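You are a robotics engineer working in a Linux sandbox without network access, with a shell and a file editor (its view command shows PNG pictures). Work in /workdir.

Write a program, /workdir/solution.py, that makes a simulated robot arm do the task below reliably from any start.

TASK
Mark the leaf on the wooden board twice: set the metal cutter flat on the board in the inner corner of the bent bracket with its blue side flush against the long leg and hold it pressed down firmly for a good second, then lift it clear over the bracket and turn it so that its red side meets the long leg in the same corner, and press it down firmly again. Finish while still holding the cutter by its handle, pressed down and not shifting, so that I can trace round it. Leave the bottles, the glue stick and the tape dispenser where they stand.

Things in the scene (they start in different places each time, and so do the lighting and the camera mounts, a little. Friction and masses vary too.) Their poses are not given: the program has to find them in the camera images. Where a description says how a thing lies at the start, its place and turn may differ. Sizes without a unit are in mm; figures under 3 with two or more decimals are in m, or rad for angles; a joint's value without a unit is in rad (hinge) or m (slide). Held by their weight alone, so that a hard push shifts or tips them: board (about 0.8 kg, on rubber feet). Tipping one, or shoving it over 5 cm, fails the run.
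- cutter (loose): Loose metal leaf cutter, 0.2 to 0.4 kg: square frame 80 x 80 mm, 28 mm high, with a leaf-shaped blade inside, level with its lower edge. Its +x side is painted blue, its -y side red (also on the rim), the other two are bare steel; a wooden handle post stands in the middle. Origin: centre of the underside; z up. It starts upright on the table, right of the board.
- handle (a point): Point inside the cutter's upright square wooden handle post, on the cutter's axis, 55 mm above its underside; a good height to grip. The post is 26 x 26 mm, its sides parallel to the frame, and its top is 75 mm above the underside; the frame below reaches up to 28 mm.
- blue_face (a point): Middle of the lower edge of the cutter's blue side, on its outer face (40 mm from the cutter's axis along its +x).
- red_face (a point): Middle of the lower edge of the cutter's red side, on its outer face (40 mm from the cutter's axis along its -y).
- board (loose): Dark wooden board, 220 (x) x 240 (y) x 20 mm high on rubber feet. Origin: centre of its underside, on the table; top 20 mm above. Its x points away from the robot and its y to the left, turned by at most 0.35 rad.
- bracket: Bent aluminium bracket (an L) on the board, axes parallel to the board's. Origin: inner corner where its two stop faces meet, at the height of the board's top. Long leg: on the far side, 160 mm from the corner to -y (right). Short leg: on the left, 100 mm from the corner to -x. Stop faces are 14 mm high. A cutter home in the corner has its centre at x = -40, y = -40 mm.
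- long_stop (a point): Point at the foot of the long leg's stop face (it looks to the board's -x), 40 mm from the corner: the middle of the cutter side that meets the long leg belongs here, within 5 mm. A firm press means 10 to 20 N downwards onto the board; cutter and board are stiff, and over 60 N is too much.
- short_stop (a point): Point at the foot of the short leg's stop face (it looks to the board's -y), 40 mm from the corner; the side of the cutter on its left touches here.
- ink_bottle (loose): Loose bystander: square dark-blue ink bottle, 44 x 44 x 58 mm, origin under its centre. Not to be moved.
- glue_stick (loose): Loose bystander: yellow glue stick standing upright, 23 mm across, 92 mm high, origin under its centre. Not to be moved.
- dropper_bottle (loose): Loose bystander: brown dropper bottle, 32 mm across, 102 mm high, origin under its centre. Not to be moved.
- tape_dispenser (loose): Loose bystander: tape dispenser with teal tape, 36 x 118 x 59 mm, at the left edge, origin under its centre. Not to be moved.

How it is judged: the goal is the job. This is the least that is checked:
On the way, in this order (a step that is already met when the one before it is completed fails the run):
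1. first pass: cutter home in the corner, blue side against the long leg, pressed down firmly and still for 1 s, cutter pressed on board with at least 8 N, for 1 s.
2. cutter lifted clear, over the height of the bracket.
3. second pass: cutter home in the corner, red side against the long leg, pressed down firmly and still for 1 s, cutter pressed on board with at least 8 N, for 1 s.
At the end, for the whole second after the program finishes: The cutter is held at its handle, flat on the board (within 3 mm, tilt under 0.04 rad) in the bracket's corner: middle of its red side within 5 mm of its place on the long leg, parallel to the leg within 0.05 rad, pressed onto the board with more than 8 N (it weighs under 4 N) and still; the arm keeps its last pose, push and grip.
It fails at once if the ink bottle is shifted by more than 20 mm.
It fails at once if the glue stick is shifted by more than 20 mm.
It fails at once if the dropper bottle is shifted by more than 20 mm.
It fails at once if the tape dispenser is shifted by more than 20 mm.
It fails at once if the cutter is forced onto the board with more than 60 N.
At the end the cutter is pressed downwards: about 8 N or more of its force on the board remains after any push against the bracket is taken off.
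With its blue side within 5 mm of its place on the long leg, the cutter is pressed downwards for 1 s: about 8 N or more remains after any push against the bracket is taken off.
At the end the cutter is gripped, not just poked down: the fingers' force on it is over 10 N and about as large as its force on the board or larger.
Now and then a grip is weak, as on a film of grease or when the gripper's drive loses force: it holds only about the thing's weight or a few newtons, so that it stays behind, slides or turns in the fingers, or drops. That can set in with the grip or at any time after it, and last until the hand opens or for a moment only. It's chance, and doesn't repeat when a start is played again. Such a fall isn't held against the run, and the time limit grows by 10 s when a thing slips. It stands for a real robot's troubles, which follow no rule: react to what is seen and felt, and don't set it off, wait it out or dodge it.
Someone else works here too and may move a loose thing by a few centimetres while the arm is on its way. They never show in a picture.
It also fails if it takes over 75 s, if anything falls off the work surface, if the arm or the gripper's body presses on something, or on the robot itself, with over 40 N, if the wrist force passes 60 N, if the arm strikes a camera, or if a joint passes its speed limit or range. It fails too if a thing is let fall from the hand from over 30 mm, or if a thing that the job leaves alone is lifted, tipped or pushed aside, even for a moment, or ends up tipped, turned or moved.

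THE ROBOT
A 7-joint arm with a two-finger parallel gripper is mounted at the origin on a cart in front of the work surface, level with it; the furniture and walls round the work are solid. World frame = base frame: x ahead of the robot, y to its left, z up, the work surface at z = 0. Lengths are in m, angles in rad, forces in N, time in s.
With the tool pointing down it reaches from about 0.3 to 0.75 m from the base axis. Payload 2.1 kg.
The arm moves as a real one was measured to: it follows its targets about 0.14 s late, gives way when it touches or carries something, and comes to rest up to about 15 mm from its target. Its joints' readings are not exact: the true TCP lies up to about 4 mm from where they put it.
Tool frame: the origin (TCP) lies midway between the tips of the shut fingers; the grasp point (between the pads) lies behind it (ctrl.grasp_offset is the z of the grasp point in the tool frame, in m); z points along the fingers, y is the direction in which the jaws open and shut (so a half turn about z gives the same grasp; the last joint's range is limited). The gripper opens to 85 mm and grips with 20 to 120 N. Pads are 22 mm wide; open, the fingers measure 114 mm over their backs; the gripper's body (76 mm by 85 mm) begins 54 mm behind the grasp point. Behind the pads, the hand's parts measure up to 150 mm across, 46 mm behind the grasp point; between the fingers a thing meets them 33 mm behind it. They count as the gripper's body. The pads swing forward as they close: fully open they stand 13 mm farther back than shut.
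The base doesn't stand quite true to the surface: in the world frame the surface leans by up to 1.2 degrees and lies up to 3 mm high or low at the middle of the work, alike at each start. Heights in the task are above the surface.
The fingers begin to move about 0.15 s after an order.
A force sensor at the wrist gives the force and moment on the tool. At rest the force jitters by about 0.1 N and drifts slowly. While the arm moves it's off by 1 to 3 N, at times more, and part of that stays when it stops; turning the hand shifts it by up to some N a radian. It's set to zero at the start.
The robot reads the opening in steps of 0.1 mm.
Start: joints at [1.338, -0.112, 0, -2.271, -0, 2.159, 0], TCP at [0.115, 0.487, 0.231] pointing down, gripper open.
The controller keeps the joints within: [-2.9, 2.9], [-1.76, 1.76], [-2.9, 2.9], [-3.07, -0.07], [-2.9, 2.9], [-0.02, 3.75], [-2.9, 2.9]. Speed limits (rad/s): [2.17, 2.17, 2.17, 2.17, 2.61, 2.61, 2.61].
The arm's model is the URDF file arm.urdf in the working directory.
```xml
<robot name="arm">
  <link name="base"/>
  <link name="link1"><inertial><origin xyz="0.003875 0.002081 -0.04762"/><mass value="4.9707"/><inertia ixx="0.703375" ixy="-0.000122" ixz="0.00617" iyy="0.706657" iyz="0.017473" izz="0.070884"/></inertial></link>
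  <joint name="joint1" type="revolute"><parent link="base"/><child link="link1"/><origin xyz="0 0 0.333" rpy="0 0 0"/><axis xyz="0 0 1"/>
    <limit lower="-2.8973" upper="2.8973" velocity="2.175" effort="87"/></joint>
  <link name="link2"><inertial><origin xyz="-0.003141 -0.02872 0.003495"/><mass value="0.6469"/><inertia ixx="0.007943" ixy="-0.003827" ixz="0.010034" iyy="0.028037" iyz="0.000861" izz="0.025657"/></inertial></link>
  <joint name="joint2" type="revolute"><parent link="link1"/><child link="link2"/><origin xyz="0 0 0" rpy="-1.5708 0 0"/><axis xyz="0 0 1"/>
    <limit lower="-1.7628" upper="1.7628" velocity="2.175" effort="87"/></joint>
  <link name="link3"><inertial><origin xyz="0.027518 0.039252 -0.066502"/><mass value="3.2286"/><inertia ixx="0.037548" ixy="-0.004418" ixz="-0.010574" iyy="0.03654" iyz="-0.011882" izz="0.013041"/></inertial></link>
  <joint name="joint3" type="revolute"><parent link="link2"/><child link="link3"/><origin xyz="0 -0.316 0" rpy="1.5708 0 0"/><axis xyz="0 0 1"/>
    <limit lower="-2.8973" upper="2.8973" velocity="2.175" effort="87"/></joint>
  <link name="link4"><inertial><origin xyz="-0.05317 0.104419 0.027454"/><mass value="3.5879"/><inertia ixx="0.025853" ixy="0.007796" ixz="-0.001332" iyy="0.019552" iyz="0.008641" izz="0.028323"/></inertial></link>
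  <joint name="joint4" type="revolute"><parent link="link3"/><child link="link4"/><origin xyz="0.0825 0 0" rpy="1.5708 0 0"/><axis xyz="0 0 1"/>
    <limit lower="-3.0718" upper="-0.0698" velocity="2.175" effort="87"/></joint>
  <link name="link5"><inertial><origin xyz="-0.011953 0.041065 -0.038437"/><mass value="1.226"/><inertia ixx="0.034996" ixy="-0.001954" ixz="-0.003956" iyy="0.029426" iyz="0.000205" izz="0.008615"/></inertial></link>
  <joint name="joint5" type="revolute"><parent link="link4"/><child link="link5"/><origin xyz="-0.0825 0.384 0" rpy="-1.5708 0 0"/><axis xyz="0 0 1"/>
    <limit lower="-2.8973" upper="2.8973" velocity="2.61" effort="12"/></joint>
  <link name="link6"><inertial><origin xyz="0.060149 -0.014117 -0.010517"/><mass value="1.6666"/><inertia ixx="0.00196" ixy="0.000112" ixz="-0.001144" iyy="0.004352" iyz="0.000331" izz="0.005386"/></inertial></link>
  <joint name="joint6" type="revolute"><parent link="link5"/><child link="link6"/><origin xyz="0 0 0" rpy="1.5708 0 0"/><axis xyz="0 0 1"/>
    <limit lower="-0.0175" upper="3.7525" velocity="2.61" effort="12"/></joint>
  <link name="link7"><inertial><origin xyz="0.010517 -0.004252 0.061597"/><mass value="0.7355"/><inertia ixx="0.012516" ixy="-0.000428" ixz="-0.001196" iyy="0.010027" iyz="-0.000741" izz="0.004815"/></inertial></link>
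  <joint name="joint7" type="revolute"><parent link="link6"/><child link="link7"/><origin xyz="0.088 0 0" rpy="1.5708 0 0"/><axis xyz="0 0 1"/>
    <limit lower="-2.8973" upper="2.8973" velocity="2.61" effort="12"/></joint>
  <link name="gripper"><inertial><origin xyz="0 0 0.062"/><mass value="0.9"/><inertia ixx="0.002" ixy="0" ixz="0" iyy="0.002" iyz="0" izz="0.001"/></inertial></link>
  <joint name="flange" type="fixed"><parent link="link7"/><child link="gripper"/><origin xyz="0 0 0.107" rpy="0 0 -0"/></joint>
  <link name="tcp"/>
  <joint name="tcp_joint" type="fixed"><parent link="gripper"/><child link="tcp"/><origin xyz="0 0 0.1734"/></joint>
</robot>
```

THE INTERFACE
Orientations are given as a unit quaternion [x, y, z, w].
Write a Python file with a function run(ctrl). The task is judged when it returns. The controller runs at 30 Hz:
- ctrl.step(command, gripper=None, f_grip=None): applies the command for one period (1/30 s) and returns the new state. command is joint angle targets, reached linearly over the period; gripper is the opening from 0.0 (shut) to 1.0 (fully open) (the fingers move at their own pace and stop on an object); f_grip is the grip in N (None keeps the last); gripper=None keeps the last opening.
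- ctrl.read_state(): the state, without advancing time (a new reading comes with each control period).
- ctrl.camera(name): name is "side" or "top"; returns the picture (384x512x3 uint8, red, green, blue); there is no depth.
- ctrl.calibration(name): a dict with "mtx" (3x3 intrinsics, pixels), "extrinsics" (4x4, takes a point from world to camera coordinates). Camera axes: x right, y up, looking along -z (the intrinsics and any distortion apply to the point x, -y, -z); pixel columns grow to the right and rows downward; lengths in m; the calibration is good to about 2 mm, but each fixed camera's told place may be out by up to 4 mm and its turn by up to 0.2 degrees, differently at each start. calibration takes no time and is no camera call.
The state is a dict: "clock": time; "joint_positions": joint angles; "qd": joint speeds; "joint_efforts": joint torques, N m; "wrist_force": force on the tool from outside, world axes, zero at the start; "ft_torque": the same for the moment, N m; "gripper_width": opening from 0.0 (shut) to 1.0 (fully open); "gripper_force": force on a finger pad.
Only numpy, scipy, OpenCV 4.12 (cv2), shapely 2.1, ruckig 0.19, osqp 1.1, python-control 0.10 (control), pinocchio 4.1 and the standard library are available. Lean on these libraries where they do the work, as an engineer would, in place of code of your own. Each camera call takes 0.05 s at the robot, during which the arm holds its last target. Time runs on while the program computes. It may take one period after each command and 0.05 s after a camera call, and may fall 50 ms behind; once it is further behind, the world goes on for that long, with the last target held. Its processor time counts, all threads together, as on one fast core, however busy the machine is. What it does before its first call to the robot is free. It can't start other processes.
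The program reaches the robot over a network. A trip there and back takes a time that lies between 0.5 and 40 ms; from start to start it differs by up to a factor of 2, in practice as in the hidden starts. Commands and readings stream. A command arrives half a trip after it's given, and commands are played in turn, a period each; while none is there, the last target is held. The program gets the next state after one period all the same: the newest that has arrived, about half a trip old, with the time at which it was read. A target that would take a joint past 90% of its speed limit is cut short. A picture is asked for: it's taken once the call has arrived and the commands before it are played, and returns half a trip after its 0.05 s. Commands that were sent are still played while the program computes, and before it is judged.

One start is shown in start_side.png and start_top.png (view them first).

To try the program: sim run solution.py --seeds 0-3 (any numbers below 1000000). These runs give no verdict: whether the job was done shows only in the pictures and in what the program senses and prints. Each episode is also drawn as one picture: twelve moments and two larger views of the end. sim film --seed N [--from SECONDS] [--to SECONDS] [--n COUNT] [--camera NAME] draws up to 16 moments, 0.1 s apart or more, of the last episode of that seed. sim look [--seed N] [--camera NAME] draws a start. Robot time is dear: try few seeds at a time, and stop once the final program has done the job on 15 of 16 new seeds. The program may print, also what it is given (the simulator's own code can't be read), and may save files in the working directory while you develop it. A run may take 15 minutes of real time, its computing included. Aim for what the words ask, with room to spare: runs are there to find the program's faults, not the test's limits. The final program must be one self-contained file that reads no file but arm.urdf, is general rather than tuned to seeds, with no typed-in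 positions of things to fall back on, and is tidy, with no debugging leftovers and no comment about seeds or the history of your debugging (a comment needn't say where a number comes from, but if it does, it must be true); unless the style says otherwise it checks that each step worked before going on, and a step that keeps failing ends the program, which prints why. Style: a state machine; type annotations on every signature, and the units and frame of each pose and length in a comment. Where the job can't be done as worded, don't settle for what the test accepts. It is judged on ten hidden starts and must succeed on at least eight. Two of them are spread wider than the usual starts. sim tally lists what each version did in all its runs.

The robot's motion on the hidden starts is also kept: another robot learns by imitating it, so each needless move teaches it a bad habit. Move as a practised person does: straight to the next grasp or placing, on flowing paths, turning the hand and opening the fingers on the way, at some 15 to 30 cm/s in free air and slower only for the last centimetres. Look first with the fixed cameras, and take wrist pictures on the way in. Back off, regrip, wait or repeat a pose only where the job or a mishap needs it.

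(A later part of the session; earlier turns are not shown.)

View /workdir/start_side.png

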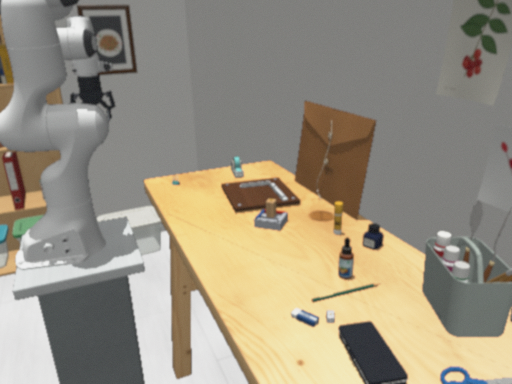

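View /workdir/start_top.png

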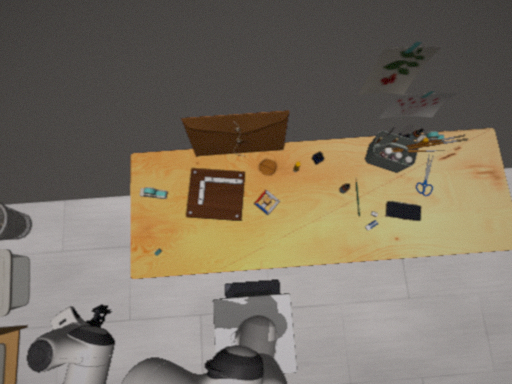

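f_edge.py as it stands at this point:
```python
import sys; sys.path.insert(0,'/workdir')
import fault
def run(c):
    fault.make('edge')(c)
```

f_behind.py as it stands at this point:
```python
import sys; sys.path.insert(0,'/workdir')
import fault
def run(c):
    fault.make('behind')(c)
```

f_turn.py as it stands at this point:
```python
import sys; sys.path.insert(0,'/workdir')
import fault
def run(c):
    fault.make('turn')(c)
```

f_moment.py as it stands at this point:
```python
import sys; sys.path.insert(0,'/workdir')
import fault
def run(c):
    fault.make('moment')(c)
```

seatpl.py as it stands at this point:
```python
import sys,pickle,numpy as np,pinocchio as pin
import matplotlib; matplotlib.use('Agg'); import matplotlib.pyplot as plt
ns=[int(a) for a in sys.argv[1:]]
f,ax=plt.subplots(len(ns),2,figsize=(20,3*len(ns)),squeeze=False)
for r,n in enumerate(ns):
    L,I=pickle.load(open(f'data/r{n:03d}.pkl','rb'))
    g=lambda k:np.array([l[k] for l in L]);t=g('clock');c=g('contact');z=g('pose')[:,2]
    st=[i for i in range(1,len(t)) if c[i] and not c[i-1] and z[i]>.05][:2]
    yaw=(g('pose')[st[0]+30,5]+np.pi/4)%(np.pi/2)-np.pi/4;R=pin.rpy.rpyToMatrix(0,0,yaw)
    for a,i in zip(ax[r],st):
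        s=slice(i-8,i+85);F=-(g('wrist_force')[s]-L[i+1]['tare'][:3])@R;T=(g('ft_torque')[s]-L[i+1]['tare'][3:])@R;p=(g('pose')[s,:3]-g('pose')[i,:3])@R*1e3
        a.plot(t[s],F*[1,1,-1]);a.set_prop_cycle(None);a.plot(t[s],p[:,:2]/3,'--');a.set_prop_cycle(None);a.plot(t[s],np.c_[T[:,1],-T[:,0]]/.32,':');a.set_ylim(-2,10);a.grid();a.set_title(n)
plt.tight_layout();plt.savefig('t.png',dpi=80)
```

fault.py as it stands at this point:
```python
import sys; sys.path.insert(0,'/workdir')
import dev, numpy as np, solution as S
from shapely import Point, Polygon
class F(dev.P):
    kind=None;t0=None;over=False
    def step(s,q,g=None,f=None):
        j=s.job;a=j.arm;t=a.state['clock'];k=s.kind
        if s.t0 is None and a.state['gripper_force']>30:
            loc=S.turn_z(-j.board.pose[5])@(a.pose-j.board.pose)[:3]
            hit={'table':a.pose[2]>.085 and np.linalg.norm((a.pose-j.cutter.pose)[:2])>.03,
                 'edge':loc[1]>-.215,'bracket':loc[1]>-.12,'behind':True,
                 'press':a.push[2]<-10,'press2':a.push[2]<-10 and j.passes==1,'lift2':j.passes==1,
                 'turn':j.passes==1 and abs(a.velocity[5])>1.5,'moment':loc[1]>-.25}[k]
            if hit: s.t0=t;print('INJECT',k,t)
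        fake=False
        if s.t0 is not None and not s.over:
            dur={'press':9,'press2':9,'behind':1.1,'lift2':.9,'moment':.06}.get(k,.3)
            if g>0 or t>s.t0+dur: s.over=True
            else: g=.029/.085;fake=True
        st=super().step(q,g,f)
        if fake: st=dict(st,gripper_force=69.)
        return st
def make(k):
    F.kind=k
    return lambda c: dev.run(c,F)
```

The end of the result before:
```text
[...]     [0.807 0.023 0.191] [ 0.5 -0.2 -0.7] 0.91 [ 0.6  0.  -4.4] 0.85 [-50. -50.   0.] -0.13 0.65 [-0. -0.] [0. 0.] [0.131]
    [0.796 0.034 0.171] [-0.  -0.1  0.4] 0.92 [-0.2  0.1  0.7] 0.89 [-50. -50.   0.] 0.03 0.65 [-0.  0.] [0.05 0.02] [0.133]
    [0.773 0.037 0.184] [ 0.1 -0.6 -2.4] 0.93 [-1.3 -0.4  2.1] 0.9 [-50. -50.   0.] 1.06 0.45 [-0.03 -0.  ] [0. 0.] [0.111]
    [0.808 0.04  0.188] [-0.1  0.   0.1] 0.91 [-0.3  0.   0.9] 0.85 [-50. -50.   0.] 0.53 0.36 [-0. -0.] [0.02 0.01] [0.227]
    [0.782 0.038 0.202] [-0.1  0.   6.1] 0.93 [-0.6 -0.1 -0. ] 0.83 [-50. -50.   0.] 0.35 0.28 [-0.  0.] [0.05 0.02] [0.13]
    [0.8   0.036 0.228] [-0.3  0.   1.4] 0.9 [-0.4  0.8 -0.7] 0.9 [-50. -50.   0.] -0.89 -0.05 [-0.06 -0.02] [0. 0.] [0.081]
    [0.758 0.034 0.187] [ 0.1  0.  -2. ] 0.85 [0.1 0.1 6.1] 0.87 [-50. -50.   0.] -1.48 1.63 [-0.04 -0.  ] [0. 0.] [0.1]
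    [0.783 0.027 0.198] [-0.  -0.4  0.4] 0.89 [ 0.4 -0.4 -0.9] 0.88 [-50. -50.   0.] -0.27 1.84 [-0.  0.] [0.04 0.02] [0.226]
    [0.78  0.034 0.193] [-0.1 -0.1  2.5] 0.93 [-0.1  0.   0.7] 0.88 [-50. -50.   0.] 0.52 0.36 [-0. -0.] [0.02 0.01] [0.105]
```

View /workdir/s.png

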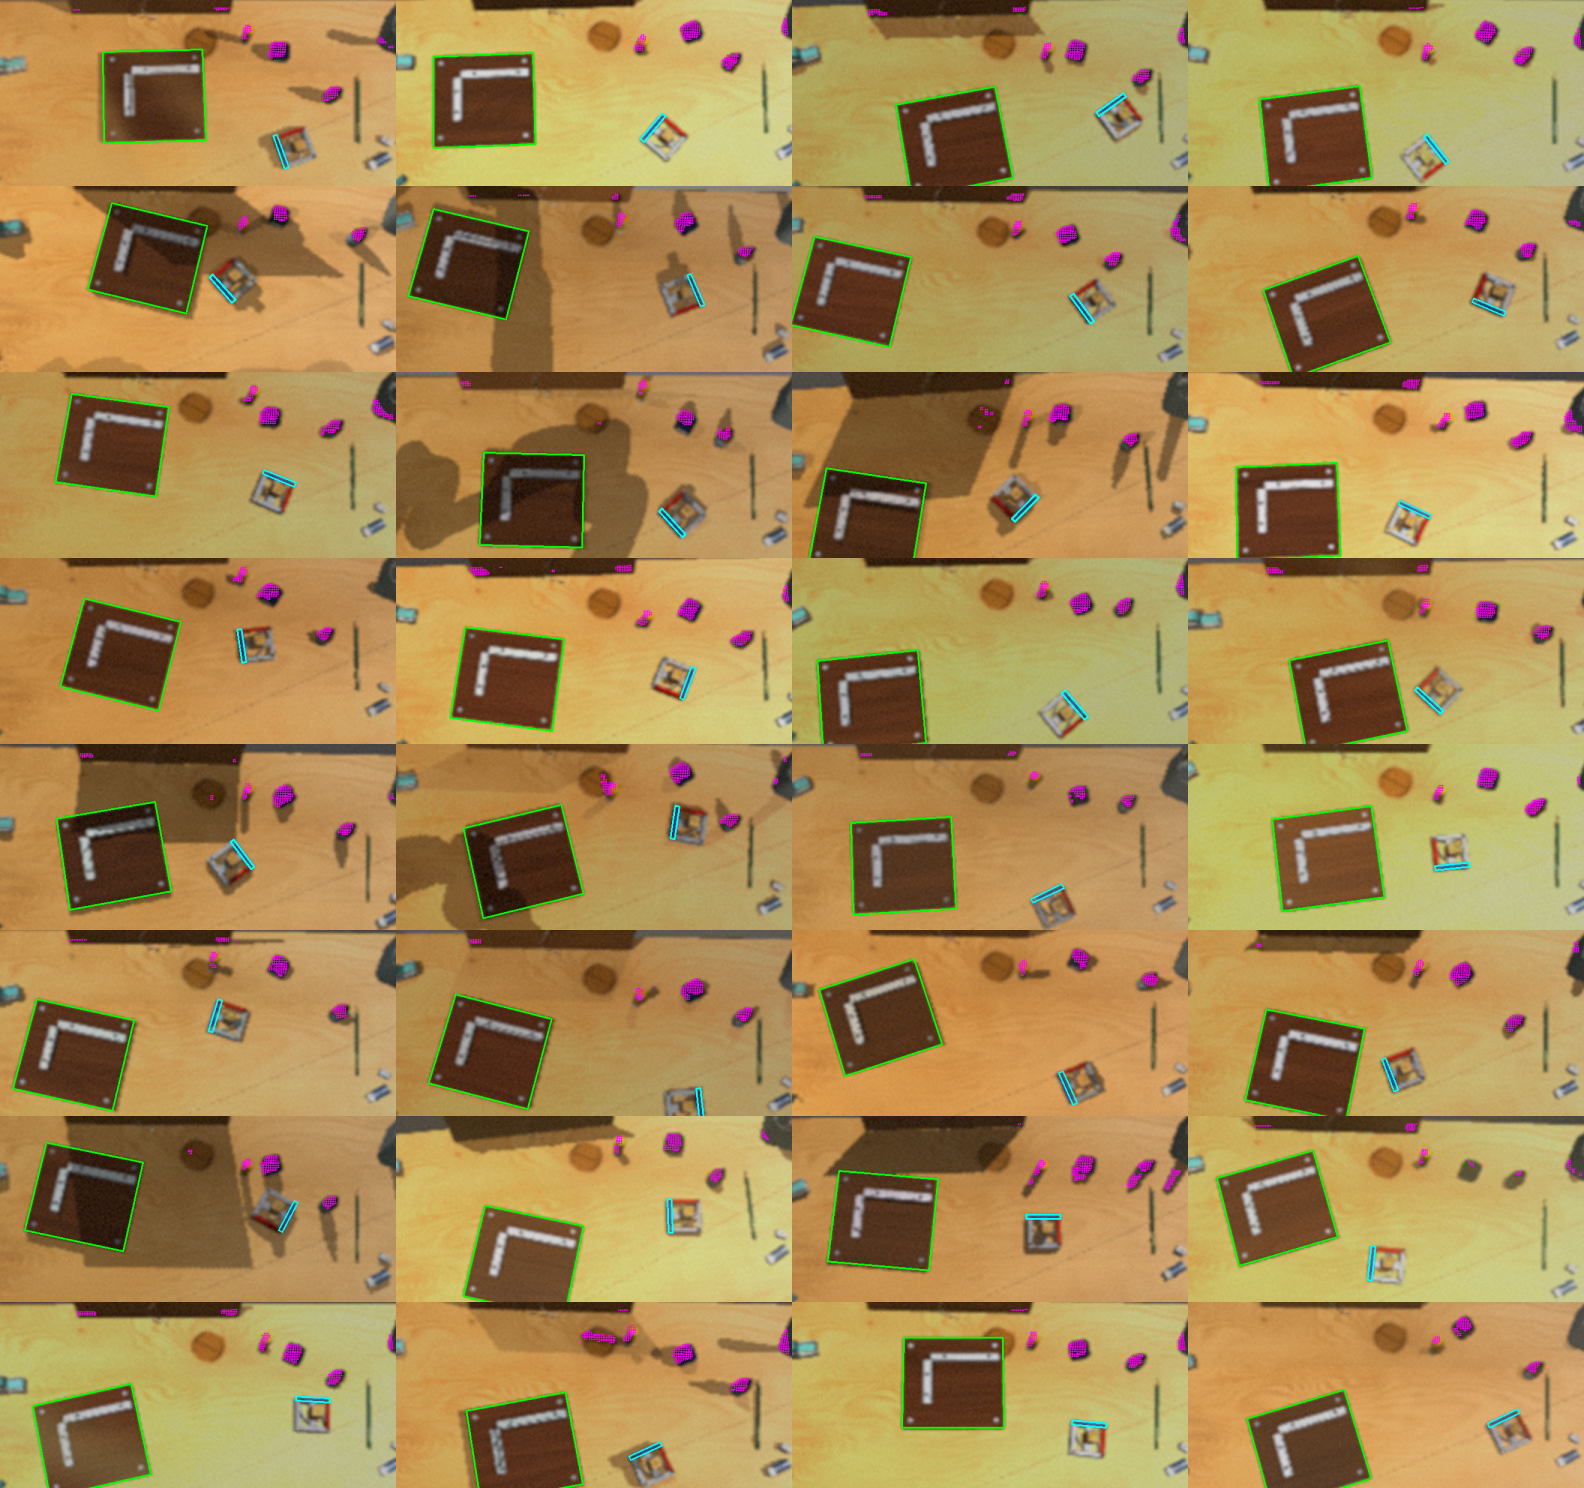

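```bash
cd /workdir; cat > rb.py <<'E'
import sys,pickle,numpy as np,cv2,solution as S,pinocchio as pin
np.set_printoptions(precision=2,suppress=True,linewidth=200)
for n in range(int(sys.argv[1]),int(sys.argv[2])+1):
    L,I=pickle.load(open(f'data/r{n:03d}.pkl','rb'))
    class C:
        grasp_offset=-.0187
        def read_state(s):return I[0][3]
        def camera(s,k):return I[k=='side'][1]
        def calibration(s,k):return I[k=='side'][2]
    j=S.Job(C(),pin.buildModelFromUrdf('arm.urdf'));j.report=lambda t:0;j.survey();a=j.arm;out=[]
    for nm,im,cal,st in I[3:]:
        a.state=st;a.reference=S.shift(yaw=st['joint_positions'][0]-st['joint_positions'][6]);v=S.View(nm,im,cal,a.capsules())
        if nm=='side' and np.linalg.norm((a.pose-j.home())[:2])>.06:continue
        v.hide_shape(S.CUTTER.at(j.cutter_in_hand()))
        p,s=j.board.find(v,j.board.pose,.07,np.linspace(-.24,.24,7));d=(p-j.board.pose)*1e3
        q,s2=j.board.find(v,j.board.pose+S.shift(.02,-.025,0,.1),.07,np.linspace(-.24,.24,7));e=(q-j.board.pose)*1e3
        out.append(f'{nm[0]} {np.hypot(*d[:2]):.0f}/{d[5]:.0f} {s:.2f} ({np.hypot(*e[:2]):.0f}/{e[5]:.0f} {s2:.2f})')
    print(n,' | '.join(out))
E
python rb.py 1 19; sed -i "s/'edge':loc\[1\]>-.215,'bracket':loc\[1\]>-.12/'edge':loc[1]>-.27,'bracket':j.passes==1 and abs(a.velocity[5])>1.5/" fault.py
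sim run f_edge.py --seeds 18; sim run f_behind.py --seeds 19; sim run f_turn.py --seeds 20;  sim run f_moment.py --seeds 21
```

```text
1 t 0/1 0.94 (1/1 0.92) | s 8/-13 0.73 (4/-27 0.73) | s 0/-8 0.70 (2/-23 0.68) | s 1/1 0.71 (2/-16 0.68)
2 t 0/-1 0.94 (0/-1 0.93) | s 0/-2 0.72 (6/10 0.74) | s 2/13 0.72 (3/32 0.71) | s 5/25 0.70 (6/13 0.68)
3 t 0/0 0.94 (0/0 0.93) | s 1/-1 0.71 (1/2 0.74) | s 1/2 0.69 (2/7 0.69) | s 6/29 0.66 (1/4 0.69)
4 t 0/-0 0.93 (1/-1 0.92) | s 0/-1 0.75 (1/-5 0.71) | s 5/1 0.67 (3/-2 0.63) | s 0/0 0.67 (0/-0 0.64)
5 t 0/0 0.94 (1/-0 0.93) | s 1/-3 0.77 (2/-0 0.76) | s 0/-2 0.74 (1/-12 0.74) | s 0/0 0.74 (1/-8 0.74)
6 t 0/0 0.94 (1/0 0.93) | s 2/10 0.78 (2/3 0.75) | s 1/1 0.72 (1/-1 0.70) | s 1/-1 0.73 (1/-3 0.70)
7 t 0/0 0.93 (0/1 0.93) | s 2/13 0.73 (2/16 0.77) | s 3/12 0.72 (3/14 0.72) | s 1/7 0.76 (1/10 0.79) | s 2/8 0.73 (2/11 0.74)
8 t 1/-2 0.84 (1/-2 0.81) | s 1/6 0.76 (1/8 0.79) | s 2/2 0.74 (1/2 0.74) | s 2/0 0.73 (2/1 0.73)
9 t 1/1 0.89 (1/1 0.88) | s 0/-0 0.75 (2/-14 0.71) | s 2/6 0.69 (3/10 0.69) | s 2/6 0.70 (2/12 0.70)
10 t 0/-1 0.93 (1/-2 0.92) | s 1/2 0.72 (4/12 0.77) | s 1/2 0.68 (3/9 0.71) | s 1/1 0.69 (3/8 0.71)
11 t 0/0 0.94 (1/1 0.93) | s 2/2 0.76 (1/4 0.78) | s 1/0 0.67 (1/-3 0.70) | s 0/1 0.67 (1/-2 0.70)
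12 t 0/-1 0.94 (1/-1 0.94) | s 0/1 0.79 (0/4 0.79) | s 2/13 0.75 (1/14 0.75) | s 2/14 0.74 (2/17 0.75)
13 t 0/-0 0.93 (0/1 0.91) | s 0/-0 0.79 (0/1 0.79) | s 0/-1 0.74 (0/-0 0.75) | s 0/-2 0.73 (1/-3 0.73)
14 t 0/-0 0.94 (0/0 0.93) | s 2/5 0.80 (3/14 0.81) | s 3/5 0.71 (3/17 0.73) | s 0/0 0.71 (2/12 0.73)
15 t 0/-2 0.88 (1/-3 0.87) | s 1/4 0.73 (1/8 0.74) | s 1/2 0.65 (2/1 0.66) | s 53/-6 0.67 (53/-4 0.68) | s 53/-6 0.67 (53/-4 0.69) | s 53/-4 0.74 (53/-4 0.71) | s 54/-5 0.67 (53/-2 0.69)
16 t 0/-2 0.88 (1/-3 0.87) | s 1/3 0.73 (1/8 0.74) | s 1/1 0.65 (2/0 0.66) | s 2/0 0.65 (2/-1 0.66)
17 t 0/-0 0.95 (0/0 0.93) | s 1/-2 0.78 (2/1 0.78) | s 1/4 0.82 (2/6 0.81) | s 1/4 0.82 (2/7 0.81) | s 1/2 0.74 (2/5 0.74) | s 2/12 0.74 (3/13 0.75) | s 2/11 0.75 (3/11 0.75)
18 t 0/-0 0.91 (1/3 0.91) | s 0/-0 0.71 (0/1 0.69) | s 0/-0 0.64 (0/2 0.64) | s 0/-1 0.65 (0/-0 0.65) | s 0/-1 0.65 (0/1 0.66) | s 0/-1 0.66 (0/-1 0.66)
19 t 0/-2 0.92 (1/-3 0.87) | s 0/-1 0.74 (1/6 0.75) | s 0/-2 0.70 (1/5 0.70) | s 0/-2 0.75 (1/-7 0.70) | s 1/-6 0.75 (2/-10 0.72) | s 0/-2 0.70 (0/2 0.70) | s 0/-1 0.70 (0/1 0.70)
seed 18: ran (23.33 s, 0.97 s of it while the program computed)
  peaks (forces smoothed over 0.04 s; joint_speed as a share of its limit): {'wrist_N': 12.4, 'joint_speed': 0.63}; upsets: ['cutter was moved 35 mm at 3.4 s']
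  printed:
      0.1 s  DBG scores 0.93 0.84
      0.1 s  DBG [ 0.549   0.1938  0.02    0.      0.     -0.293 ] [ 0.5724 -0.2242  0.      0.      0.     -0.5101] [ 0.6  1.2  0.   0.   0.  18.8] [-0.   6.6  0.   0.   0.   5.5]
      3.9 s  DBG hover [28.5 13.8  0.   0.   0.  -9.4] 0.92
      3.9 s  the cutter has moved by 32 mm
      5.0 s  DBG board top [-0.1  0.1 -0.3] 0.94
      5.2 s  DBG grip 0.0251 68.7 err [ 0.2  1.1 -1.2 -1.6  1.1  0. ]
      5.2 s  DBG inhand [ 0.1 -0.3] moved [0.1 0.7 8.6] 0.92
    INJECT edge 6.4833
      7.0 s  CARRY: the cutter has slipped out of the hand
      7.9 s  DBG spot [ 0.4713 -0.0105  0.      0.      0.     -0.7452] 0.88 0.0
      8.6 s  DBG hover [-3.9 -4.8  0.   0.   0.  25.5] 0.91
      8.6 s  the cutter has moved by 6 mm
      9.7 s  DBG board top [0.2 0.9 5.5] 0.61
      9.9 s  DBG grip 0.0251 68.7 err [-0.1  1.2 -0.1 -0.4 -0.5 -0.5]
      9.9 s  DBG inhand [3.  3.2] moved [2.9 4.4 9.1] 0.93
     11.2 s  DBG board side [-0.2 -1.  -7.4] 0.73
     12.3 s  DBG touch 0.3 stalled 1 tare [ 0.22  0.52 -3.53  0.08  0.11 -0.02] err [ 1.3  0.   0.   2.2 -1.4 -0.5]
     13.1 s  DBG met 0 [1.9 1.3] drag [0. 0.] slid [7.4 8.9 0.2]
     13.4 s  DBG met 1 [0.3 3.2] drag [0.  0.8] slid [ 7.1 13.2  0.2]
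     14.5 s  DBG home [-3.   2.7 -0.5] 0.91
     14.5 s  DBG board side [-0.4  0.6 -3.7] 0.70
     15.3 s  pass 1 pressed with 14.5 N  DBG [  0.6   1.6 -14.5] cop [-13. -11.] pose [ 0.4934  0.1681  0.0594  0.0021 -0.0016 -0.2939] ref [0.    0.003]
     15.3 s  DBG felt [-5.8  1. ]
     18.4 s  DBG touch 0.4 stalled 2 tare [ 0.28 -0.02 -3.51 -0.03  0.01  0.01] err [ 1.4 -1.4  0.   1.3 -3.2 -3.5]
     19.2 s  DBG met 1 [1.2 3.2] drag [0.  0.2] slid [9.2 9.6 0.2]
     19.7 s  DBG met 0 [3.2 2.2] drag [ 0.3 -0. ] slid [14.6  9.6  0.2]
     21.1 s  DBG home [ -0.9   7.  -10.5] 0.69
     21.1 s  DBG board side [-0.1  0.4 -0.6] 0.70
     22.0 s  pass 2 pressed with 14.7 N  DBG [  1.4   1.9 -14.7] cop [-3.  4.] pose [0.4961 0.1634 0.0594 0.0054 0.0024 1.2816] ref [0.013 0.004]
     22.0 s  DBG felt [-3.1 -3.7]
    log 20
seed 18 drawn, picture: /workdir/pics/film_33_18.png
1 run
seed 19: ran (26.77 s, 1.22 s of it while the program computed)
  peaks (forces smoothed over 0.04 s; joint_speed as a share of its limit): {'wrist_N': 12.49, 'joint_speed': 0.64}
  printed:
      0.1 s  DBG scores 0.93 0.86
      0.1 s  DBG [ 0.635   0.169   0.02    0.      0.     -0.3066] [ 0.5049 -0.2074  0.      0.      0.     -2.32  ] [-0.9 -3.4  0.   0.   0.  30.7] [-1.9 -1.6  0.   0.   0.   2. ]
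      3.7 s  DBG hover [0.1 0.2 0.  0.  0.  1.4] 0.91
      4.7 s  DBG board top [-0.1 -0.2 -1.2] 0.94
      4.9 s  DBG grip 0.0251 68.8 err [-0.4  0.1 -0.4 -2.1  1.2 -0.8]
      5.0 s  DBG inhand [3.9 3.6] moved [  3.5   3.6 -26.2] 0.92
    INJECT behind 4.9917
      6.3 s  CARRY: the cutter has slipped out of the hand
      7.2 s  DBG spot [ 0.6479  0.0623  0.      0.      0.     -3.2903] 0.61 None
      7.2 s  DBG spot [ 0.6304  0.0267  0.02    0.      0.     -3.2956] 0.60 None
      9.0 s  DBG fits 0.87 [([0.507, -0.205, -0.001, -0.028, 0.027, -2.318], 34.5), ([0.507, -0.205, -0.0, -0.017, 0.022, -2.314], 36.3), ([0.505, -0.205, 0.021, -0.132, 0.071, -2.293], 68.4)]
      9.0 s  DBG board top [-0.1 -0.1 -0.8] 0.94
     11.4 s  DBG hover [ 1.2  1.   0.   0.   0.  -8. ] 0.92
     12.5 s  DBG board top [-0.1 -0.2 -0.8] 0.94
     12.7 s  DBG grip 0.0251 68.7 err [-0.2  0.4  0.4 -2.   0.2 -0.1]
     12.7 s  DBG inhand [4.3 3.3] moved [  4.    3.7 -19.2] 0.92
     14.6 s  DBG board side [-0.7 -0.   2.3] 0.77
     15.8 s  DBG touch 0.4 stalled 2 tare [ 0.14  0.32 -3.61  0.    0.01 -0.  ] err [ 1.  -0.5  0.  -0.3 -1.1 -2.1]
     16.8 s  DBG met 1 [1.2 3.2] drag [0.  0.1] slid [11.  11.9  0.3]
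     17.0 s  DBG met 0 [3.1 2.1] drag [0.7 0. ] slid [11.8 12.   0.5]
     18.5 s  DBG home [ -2.   -0.9 -48. ] 0.87
     18.5 s  DBG board side [-0.4 -0.1  1.4] 0.74
     19.4 s  pass 1 pressed with 14.8 N  DBG [  1.3   2.2 -14.8] cop [ 5. 10.] pose [ 5.8280e-01  1.4140e-01  5.7900e-02  2.1000e-03 -2.0000e-04  1.2606e+00] ref [0.002 0.004]
     19.4 s  DBG felt [-2.1 -1.5]
     22.0 s  DBG touch 0.5 stalled 2 tare [-0.1  -0.24 -3.74  0.08 -0.07 -0.  ] err [ 0.8 -1.7  0.   2.1 -2.3 -3.6]
     22.9 s  DBG met 0 [2.4 0.9] drag [0. 0.] slid [11.4 13.8  0. ]
     23.1 s  DBG met 1 [2.2 3.7] drag [-0.   0.4] slid [11.5 14.4  0.2]
     24.6 s  DBG home [  0.5   1.  -53.4] 0.76
     24.6 s  DBG board side [-0.2 -0.1  0.1] 0.74
     25.5 s  pass 2 pressed with 14.8 N  DBG [  1.    1.7 -14.8] cop [-12.   2.] pose [5.8330e-01 1.4180e-01 5.7900e-02 3.7000e-03 2.6000e-03 2.8341e+00] ref [0.008 0.005]
     25.5 s  DBG felt [-1.5 -1.1]
    log 21
seed 19 drawn, picture: /workdir/pics/film_34_19.png
1 run
seed 20: ran (25.46 s, 0.91 s of it while the program computed)
  peaks (forces smoothed over 0.04 s; joint_speed as a share of its limit): {'wrist_N': 12.97, 'joint_speed': 0.68}; upsets: ['cutter was moved 26 mm at 3.3 s']
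  printed:
      0.1 s  DBG scores 0.89 0.87
      0.1 s  DBG [0.5859 0.0522 0.02   0.     0.     0.0139] [ 0.3677 -0.3673  0.      0.      0.     -0.3221] [0.9 2.4 0.  0.  0.  9.9] [-0.5 -1.7  0.   0.   0.  -1.1]
      4.1 s  DBG hover [-21.   15.6   0.    0.    0.   -0.4] 0.93
      4.1 s  the cutter has moved by 26 mm
      5.1 s  DBG board top [-0.1  0.  -1.1] 0.79
      5.3 s  DBG grip 0.0251 68.7 err [ 0.4  0.9  0.7 -2.1 -0.4  0.1]
      5.4 s  DBG inhand [-2.  -6.5] moved [-1.6 -5.6  2.7] 0.93
      5.9 s  CARRY: the cutter has slipped out of the hand
      6.7 s  DBG spot [ 0.3477 -0.3597  0.      0.      0.     -0.288 ] 0.93 0.0
      6.8 s  DBG hover [-0.5 -1.3  0.   0.   0.   5.6] 0.93
      7.8 s  DBG board top [-0.  -0.  -1.5] 0.79
      8.1 s  DBG grip 0.0251 68.8 err [ 0.5  0.2 -0.4 -0.1  0.4 -0.6]
      8.1 s  DBG inhand [-2.4 -6.4] moved [-1.9 -6.2  1.4] 0.94
     10.2 s  DBG board side [-0.1  0.3  0.2] 0.74
     10.9 s  DBG touch 7.6 stalled 2 tare [ 0.82 -0.47 -2.7   0.03  0.07  0.02] err [ 0.5 -1.5  0.  -0.9  0.6  2. ]
     12.2 s  DBG met 0 [2.5 1. ] drag [0. 0.] slid [14.8 19.8  0.1]
     12.3 s  DBG met 1 [3.1 3.3] drag [0.2 0.2] slid [14.9 20.2  0.2]
     13.4 s  DBG home [-1.6 -6.2 10.2] 0.94
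     13.4 s  DBG board side [-0.2  0.3  1.2] 0.72
     14.3 s  pass 1 pressed with 14.2 N  DBG [  1.3   0.9 -14.2] cop [ -4. -12.] pose [0.5473 0.0161 0.0663 0.0029 0.0028 0.0153] ref [-0.004  0.005]
     14.3 s  DBG felt [0.9 4.4]
    INJECT turn 15.125
     15.7 s  CARRY: the cutter has slipped out of the hand
     16.5 s  DBG spot [0.5376 0.0261 0.     0.     0.     0.6516] 0.92 None
     16.5 s  DBG spot [ 0.5218 -0.0148  0.02    0.      0.      0.629 ] 0.93 0.02
     17.2 s  DBG hover [ 0.1  0.   0.   0.   0.  -2.3] 0.92
     18.5 s  DBG grip 0.0250 68.7 err [-0.1  0.2  0.2 -0.7 -0.8  3.8]
     18.6 s  DBG inhand [ 5.7 -4.8] moved [ 5.7 -4.6 24. ] 0.89
     20.9 s  DBG touch -0.0 stalled 2 tare [-0.29  0.09 -3.08 -0.02 -0.02 -0.  ] err [ 1.5 -0.2  0.  -0.4 -1.   0.1]
     21.4 s  DBG met 1 [1.5 2.3] drag [0. 0.] slid [4.1 4.6 0.2]
     21.8 s  DBG met 0 [2.5 1.8] drag [0.1 0. ] slid [9.5 4.6 0.4]
     23.2 s  DBG home [-1.7 -6.7  5.4] 0.83
     23.2 s  DBG board side [ 0.   0.3 -0.6] 0.69
     24.1 s  pass 2 pressed with 14.7 N  DBG [  1.7   2.1 -14.7] cop [-0.  7.] pose [0.5459 0.0083 0.0591 0.0043 0.002  1.5813] ref [0.01  0.003]
     24.1 s  DBG felt [-0.5 -3.3]
    log 22
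seed 20 drawn, picture: /workdir/pics/film_35_20.png
1 run
seed 21: ran (28.37 s, 1.06 s of it while the program computed)
  peaks (forces smoothed over 0.04 s; joint_speed as a share of its limit): {'wrist_N': 16.74, 'joint_speed': 0.63}
  printed:
      0.1 s  DBG scores 0.95 0.81
      0.1 s  DBG [ 0.5406  0.2089  0.02    0.      0.     -0.2901] [ 0.4887 -0.2622  0.      0.      0.      0.8818] [ -7.8 -10.1   0.    0.    0.    7. ] [ -6.6 -10.8   0.    0.    0.   -0.4]
      3.9 s  DBG hover [ 0.2 -0.1  0.   0.   0.   4.1] 0.88
      4.9 s  DBG board top [-0.1 -0.2 -0.6] 0.95
      5.1 s  DBG grip 0.0251 68.7 err [-0.1  0.5 -0.3 -1.8  1.2 -0.1]
      5.2 s  DBG inhand [2.1 2.4] moved [  2.    2.8 -13.3] 0.86
    INJECT moment 6.7
      7.4 s  DBG board side [-1.3 38.6 66.1] 0.70
      7.4 s  the board has moved by 39 mm
      7.7 s  DBG touch 39.3 stalled 0 tare [ 0.54 -2.06 -2.6  -0.55  0.13 -0.04] err [  3.3 -14.7   0.    0.7  -2.9 -23.2]
      7.8 s  LAND: the cutter has slid down in the fingers
      8.2 s  DBG release [  6.5  -6.4 -72. ] 0.87
      9.1 s  DBG grip 0.0250 67.7 err [ 2.1 -0.9  0.5  0.3 -6.2 -0.5]
      9.1 s  DBG inhand [ 2.7 -4.7] moved [  4.9  -5.8 -29.1] 0.88
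      9.8 s  DBG board side [-0.  21.8 -2.2] 0.81
      9.8 s  the board has moved by 22 mm
     11.1 s  DBG touch -1.8 stalled 2 tare [-0.11 -0.16 -2.29  0.18  0.02 -0.  ] err [ 0.2  0.3  0.   0.6 -1.1 -1.4]
     11.9 s  DBG met 0 [2.4 1.5] drag [0.1 0. ] slid [10.8  9.7 -0.3]
     12.4 s  DBG met 1 [1.7 2.9] drag [0.  0.2] slid [10.8 17.  -0.2]
     15.1 s  PRESS: the fingers are sliding down the handle
     15.5 s  DBG release [  0.8 -11.3 -18.9] 0.89
     15.6 s  RELEASE: bumped into something
     16.6 s  DBG spot [ 0.5084  0.285   0.      0.      0.     -0.2718] 0.88 None
     16.6 s  DBG spot [ 0.4909  0.2319  0.02    0.      0.     -0.2766] 0.87 0.02
     16.8 s  DBG hover [ 0.1  0.   0.   0.   0.  -0.6] 0.87
     18.1 s  DBG grip 0.0253 68.1 err [-2.2  1.3  0.   0.3  6.6 -0.6]
     18.1 s  DBG inhand [ 3.8 -0.4] moved [1.  1.4 6.7] 0.88
     18.6 s  DBG met 1 [3.  3.1] drag [-0.3 -0.1] slid [ 0.7 -0.3  0.2]
     18.8 s  DBG met 0 [4.6 1.7] drag [ 0.5 -0. ] slid [ 1.4 -0.1  0.4]
     20.2 s  DBG home [  0.1  -7.4 -22.2] 0.87
     20.2 s  DBG board side [0.5 0.2 5.4] 0.72
     21.1 s  pass 1 pressed with 14.7 N  DBG [  1.    1.9 -14.7] cop [-4.  4.] pose [ 0.4889  0.2332  0.0587  0.0027  0.004  -1.8025] ref [0.001 0.007]
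     21.1 s  DBG felt [-2.4 -6.1]
     23.7 s  DBG touch 0.5 stalled 2 tare [ 0.04  0.01 -2.43  0.06  0.08  0.01] err [ 0.6 -0.8  0.   1.9 -1.6 -3.7]
     24.8 s  DBG met 0 [2.3 1.5] drag [0. 0.] slid [15.4 13.6  0. ]
     25.1 s  DBG met 1 [2.4 3.6] drag [0. 1.] slid [15.5 16.9  0.1]
     26.2 s  DBG home [  2.4  -5.9 -31.2] 0.69
     26.2 s  DBG board side [0.7 0.1 5.6] 0.72
     27.1 s  pass 2 pressed with 14.6 N  DBG [  1.9   1.  -14.6] cop [-7. -7.] pose [ 0.4937  0.236   0.0588 -0.0005  0.0018 -0.2349] ref [-0.001  0.002]
     27.1 s  DBG felt [ 2.3 -3.2]
    log 23
seed 21 drawn, picture: /workdir/pics/film_36_21.png
1 run
```

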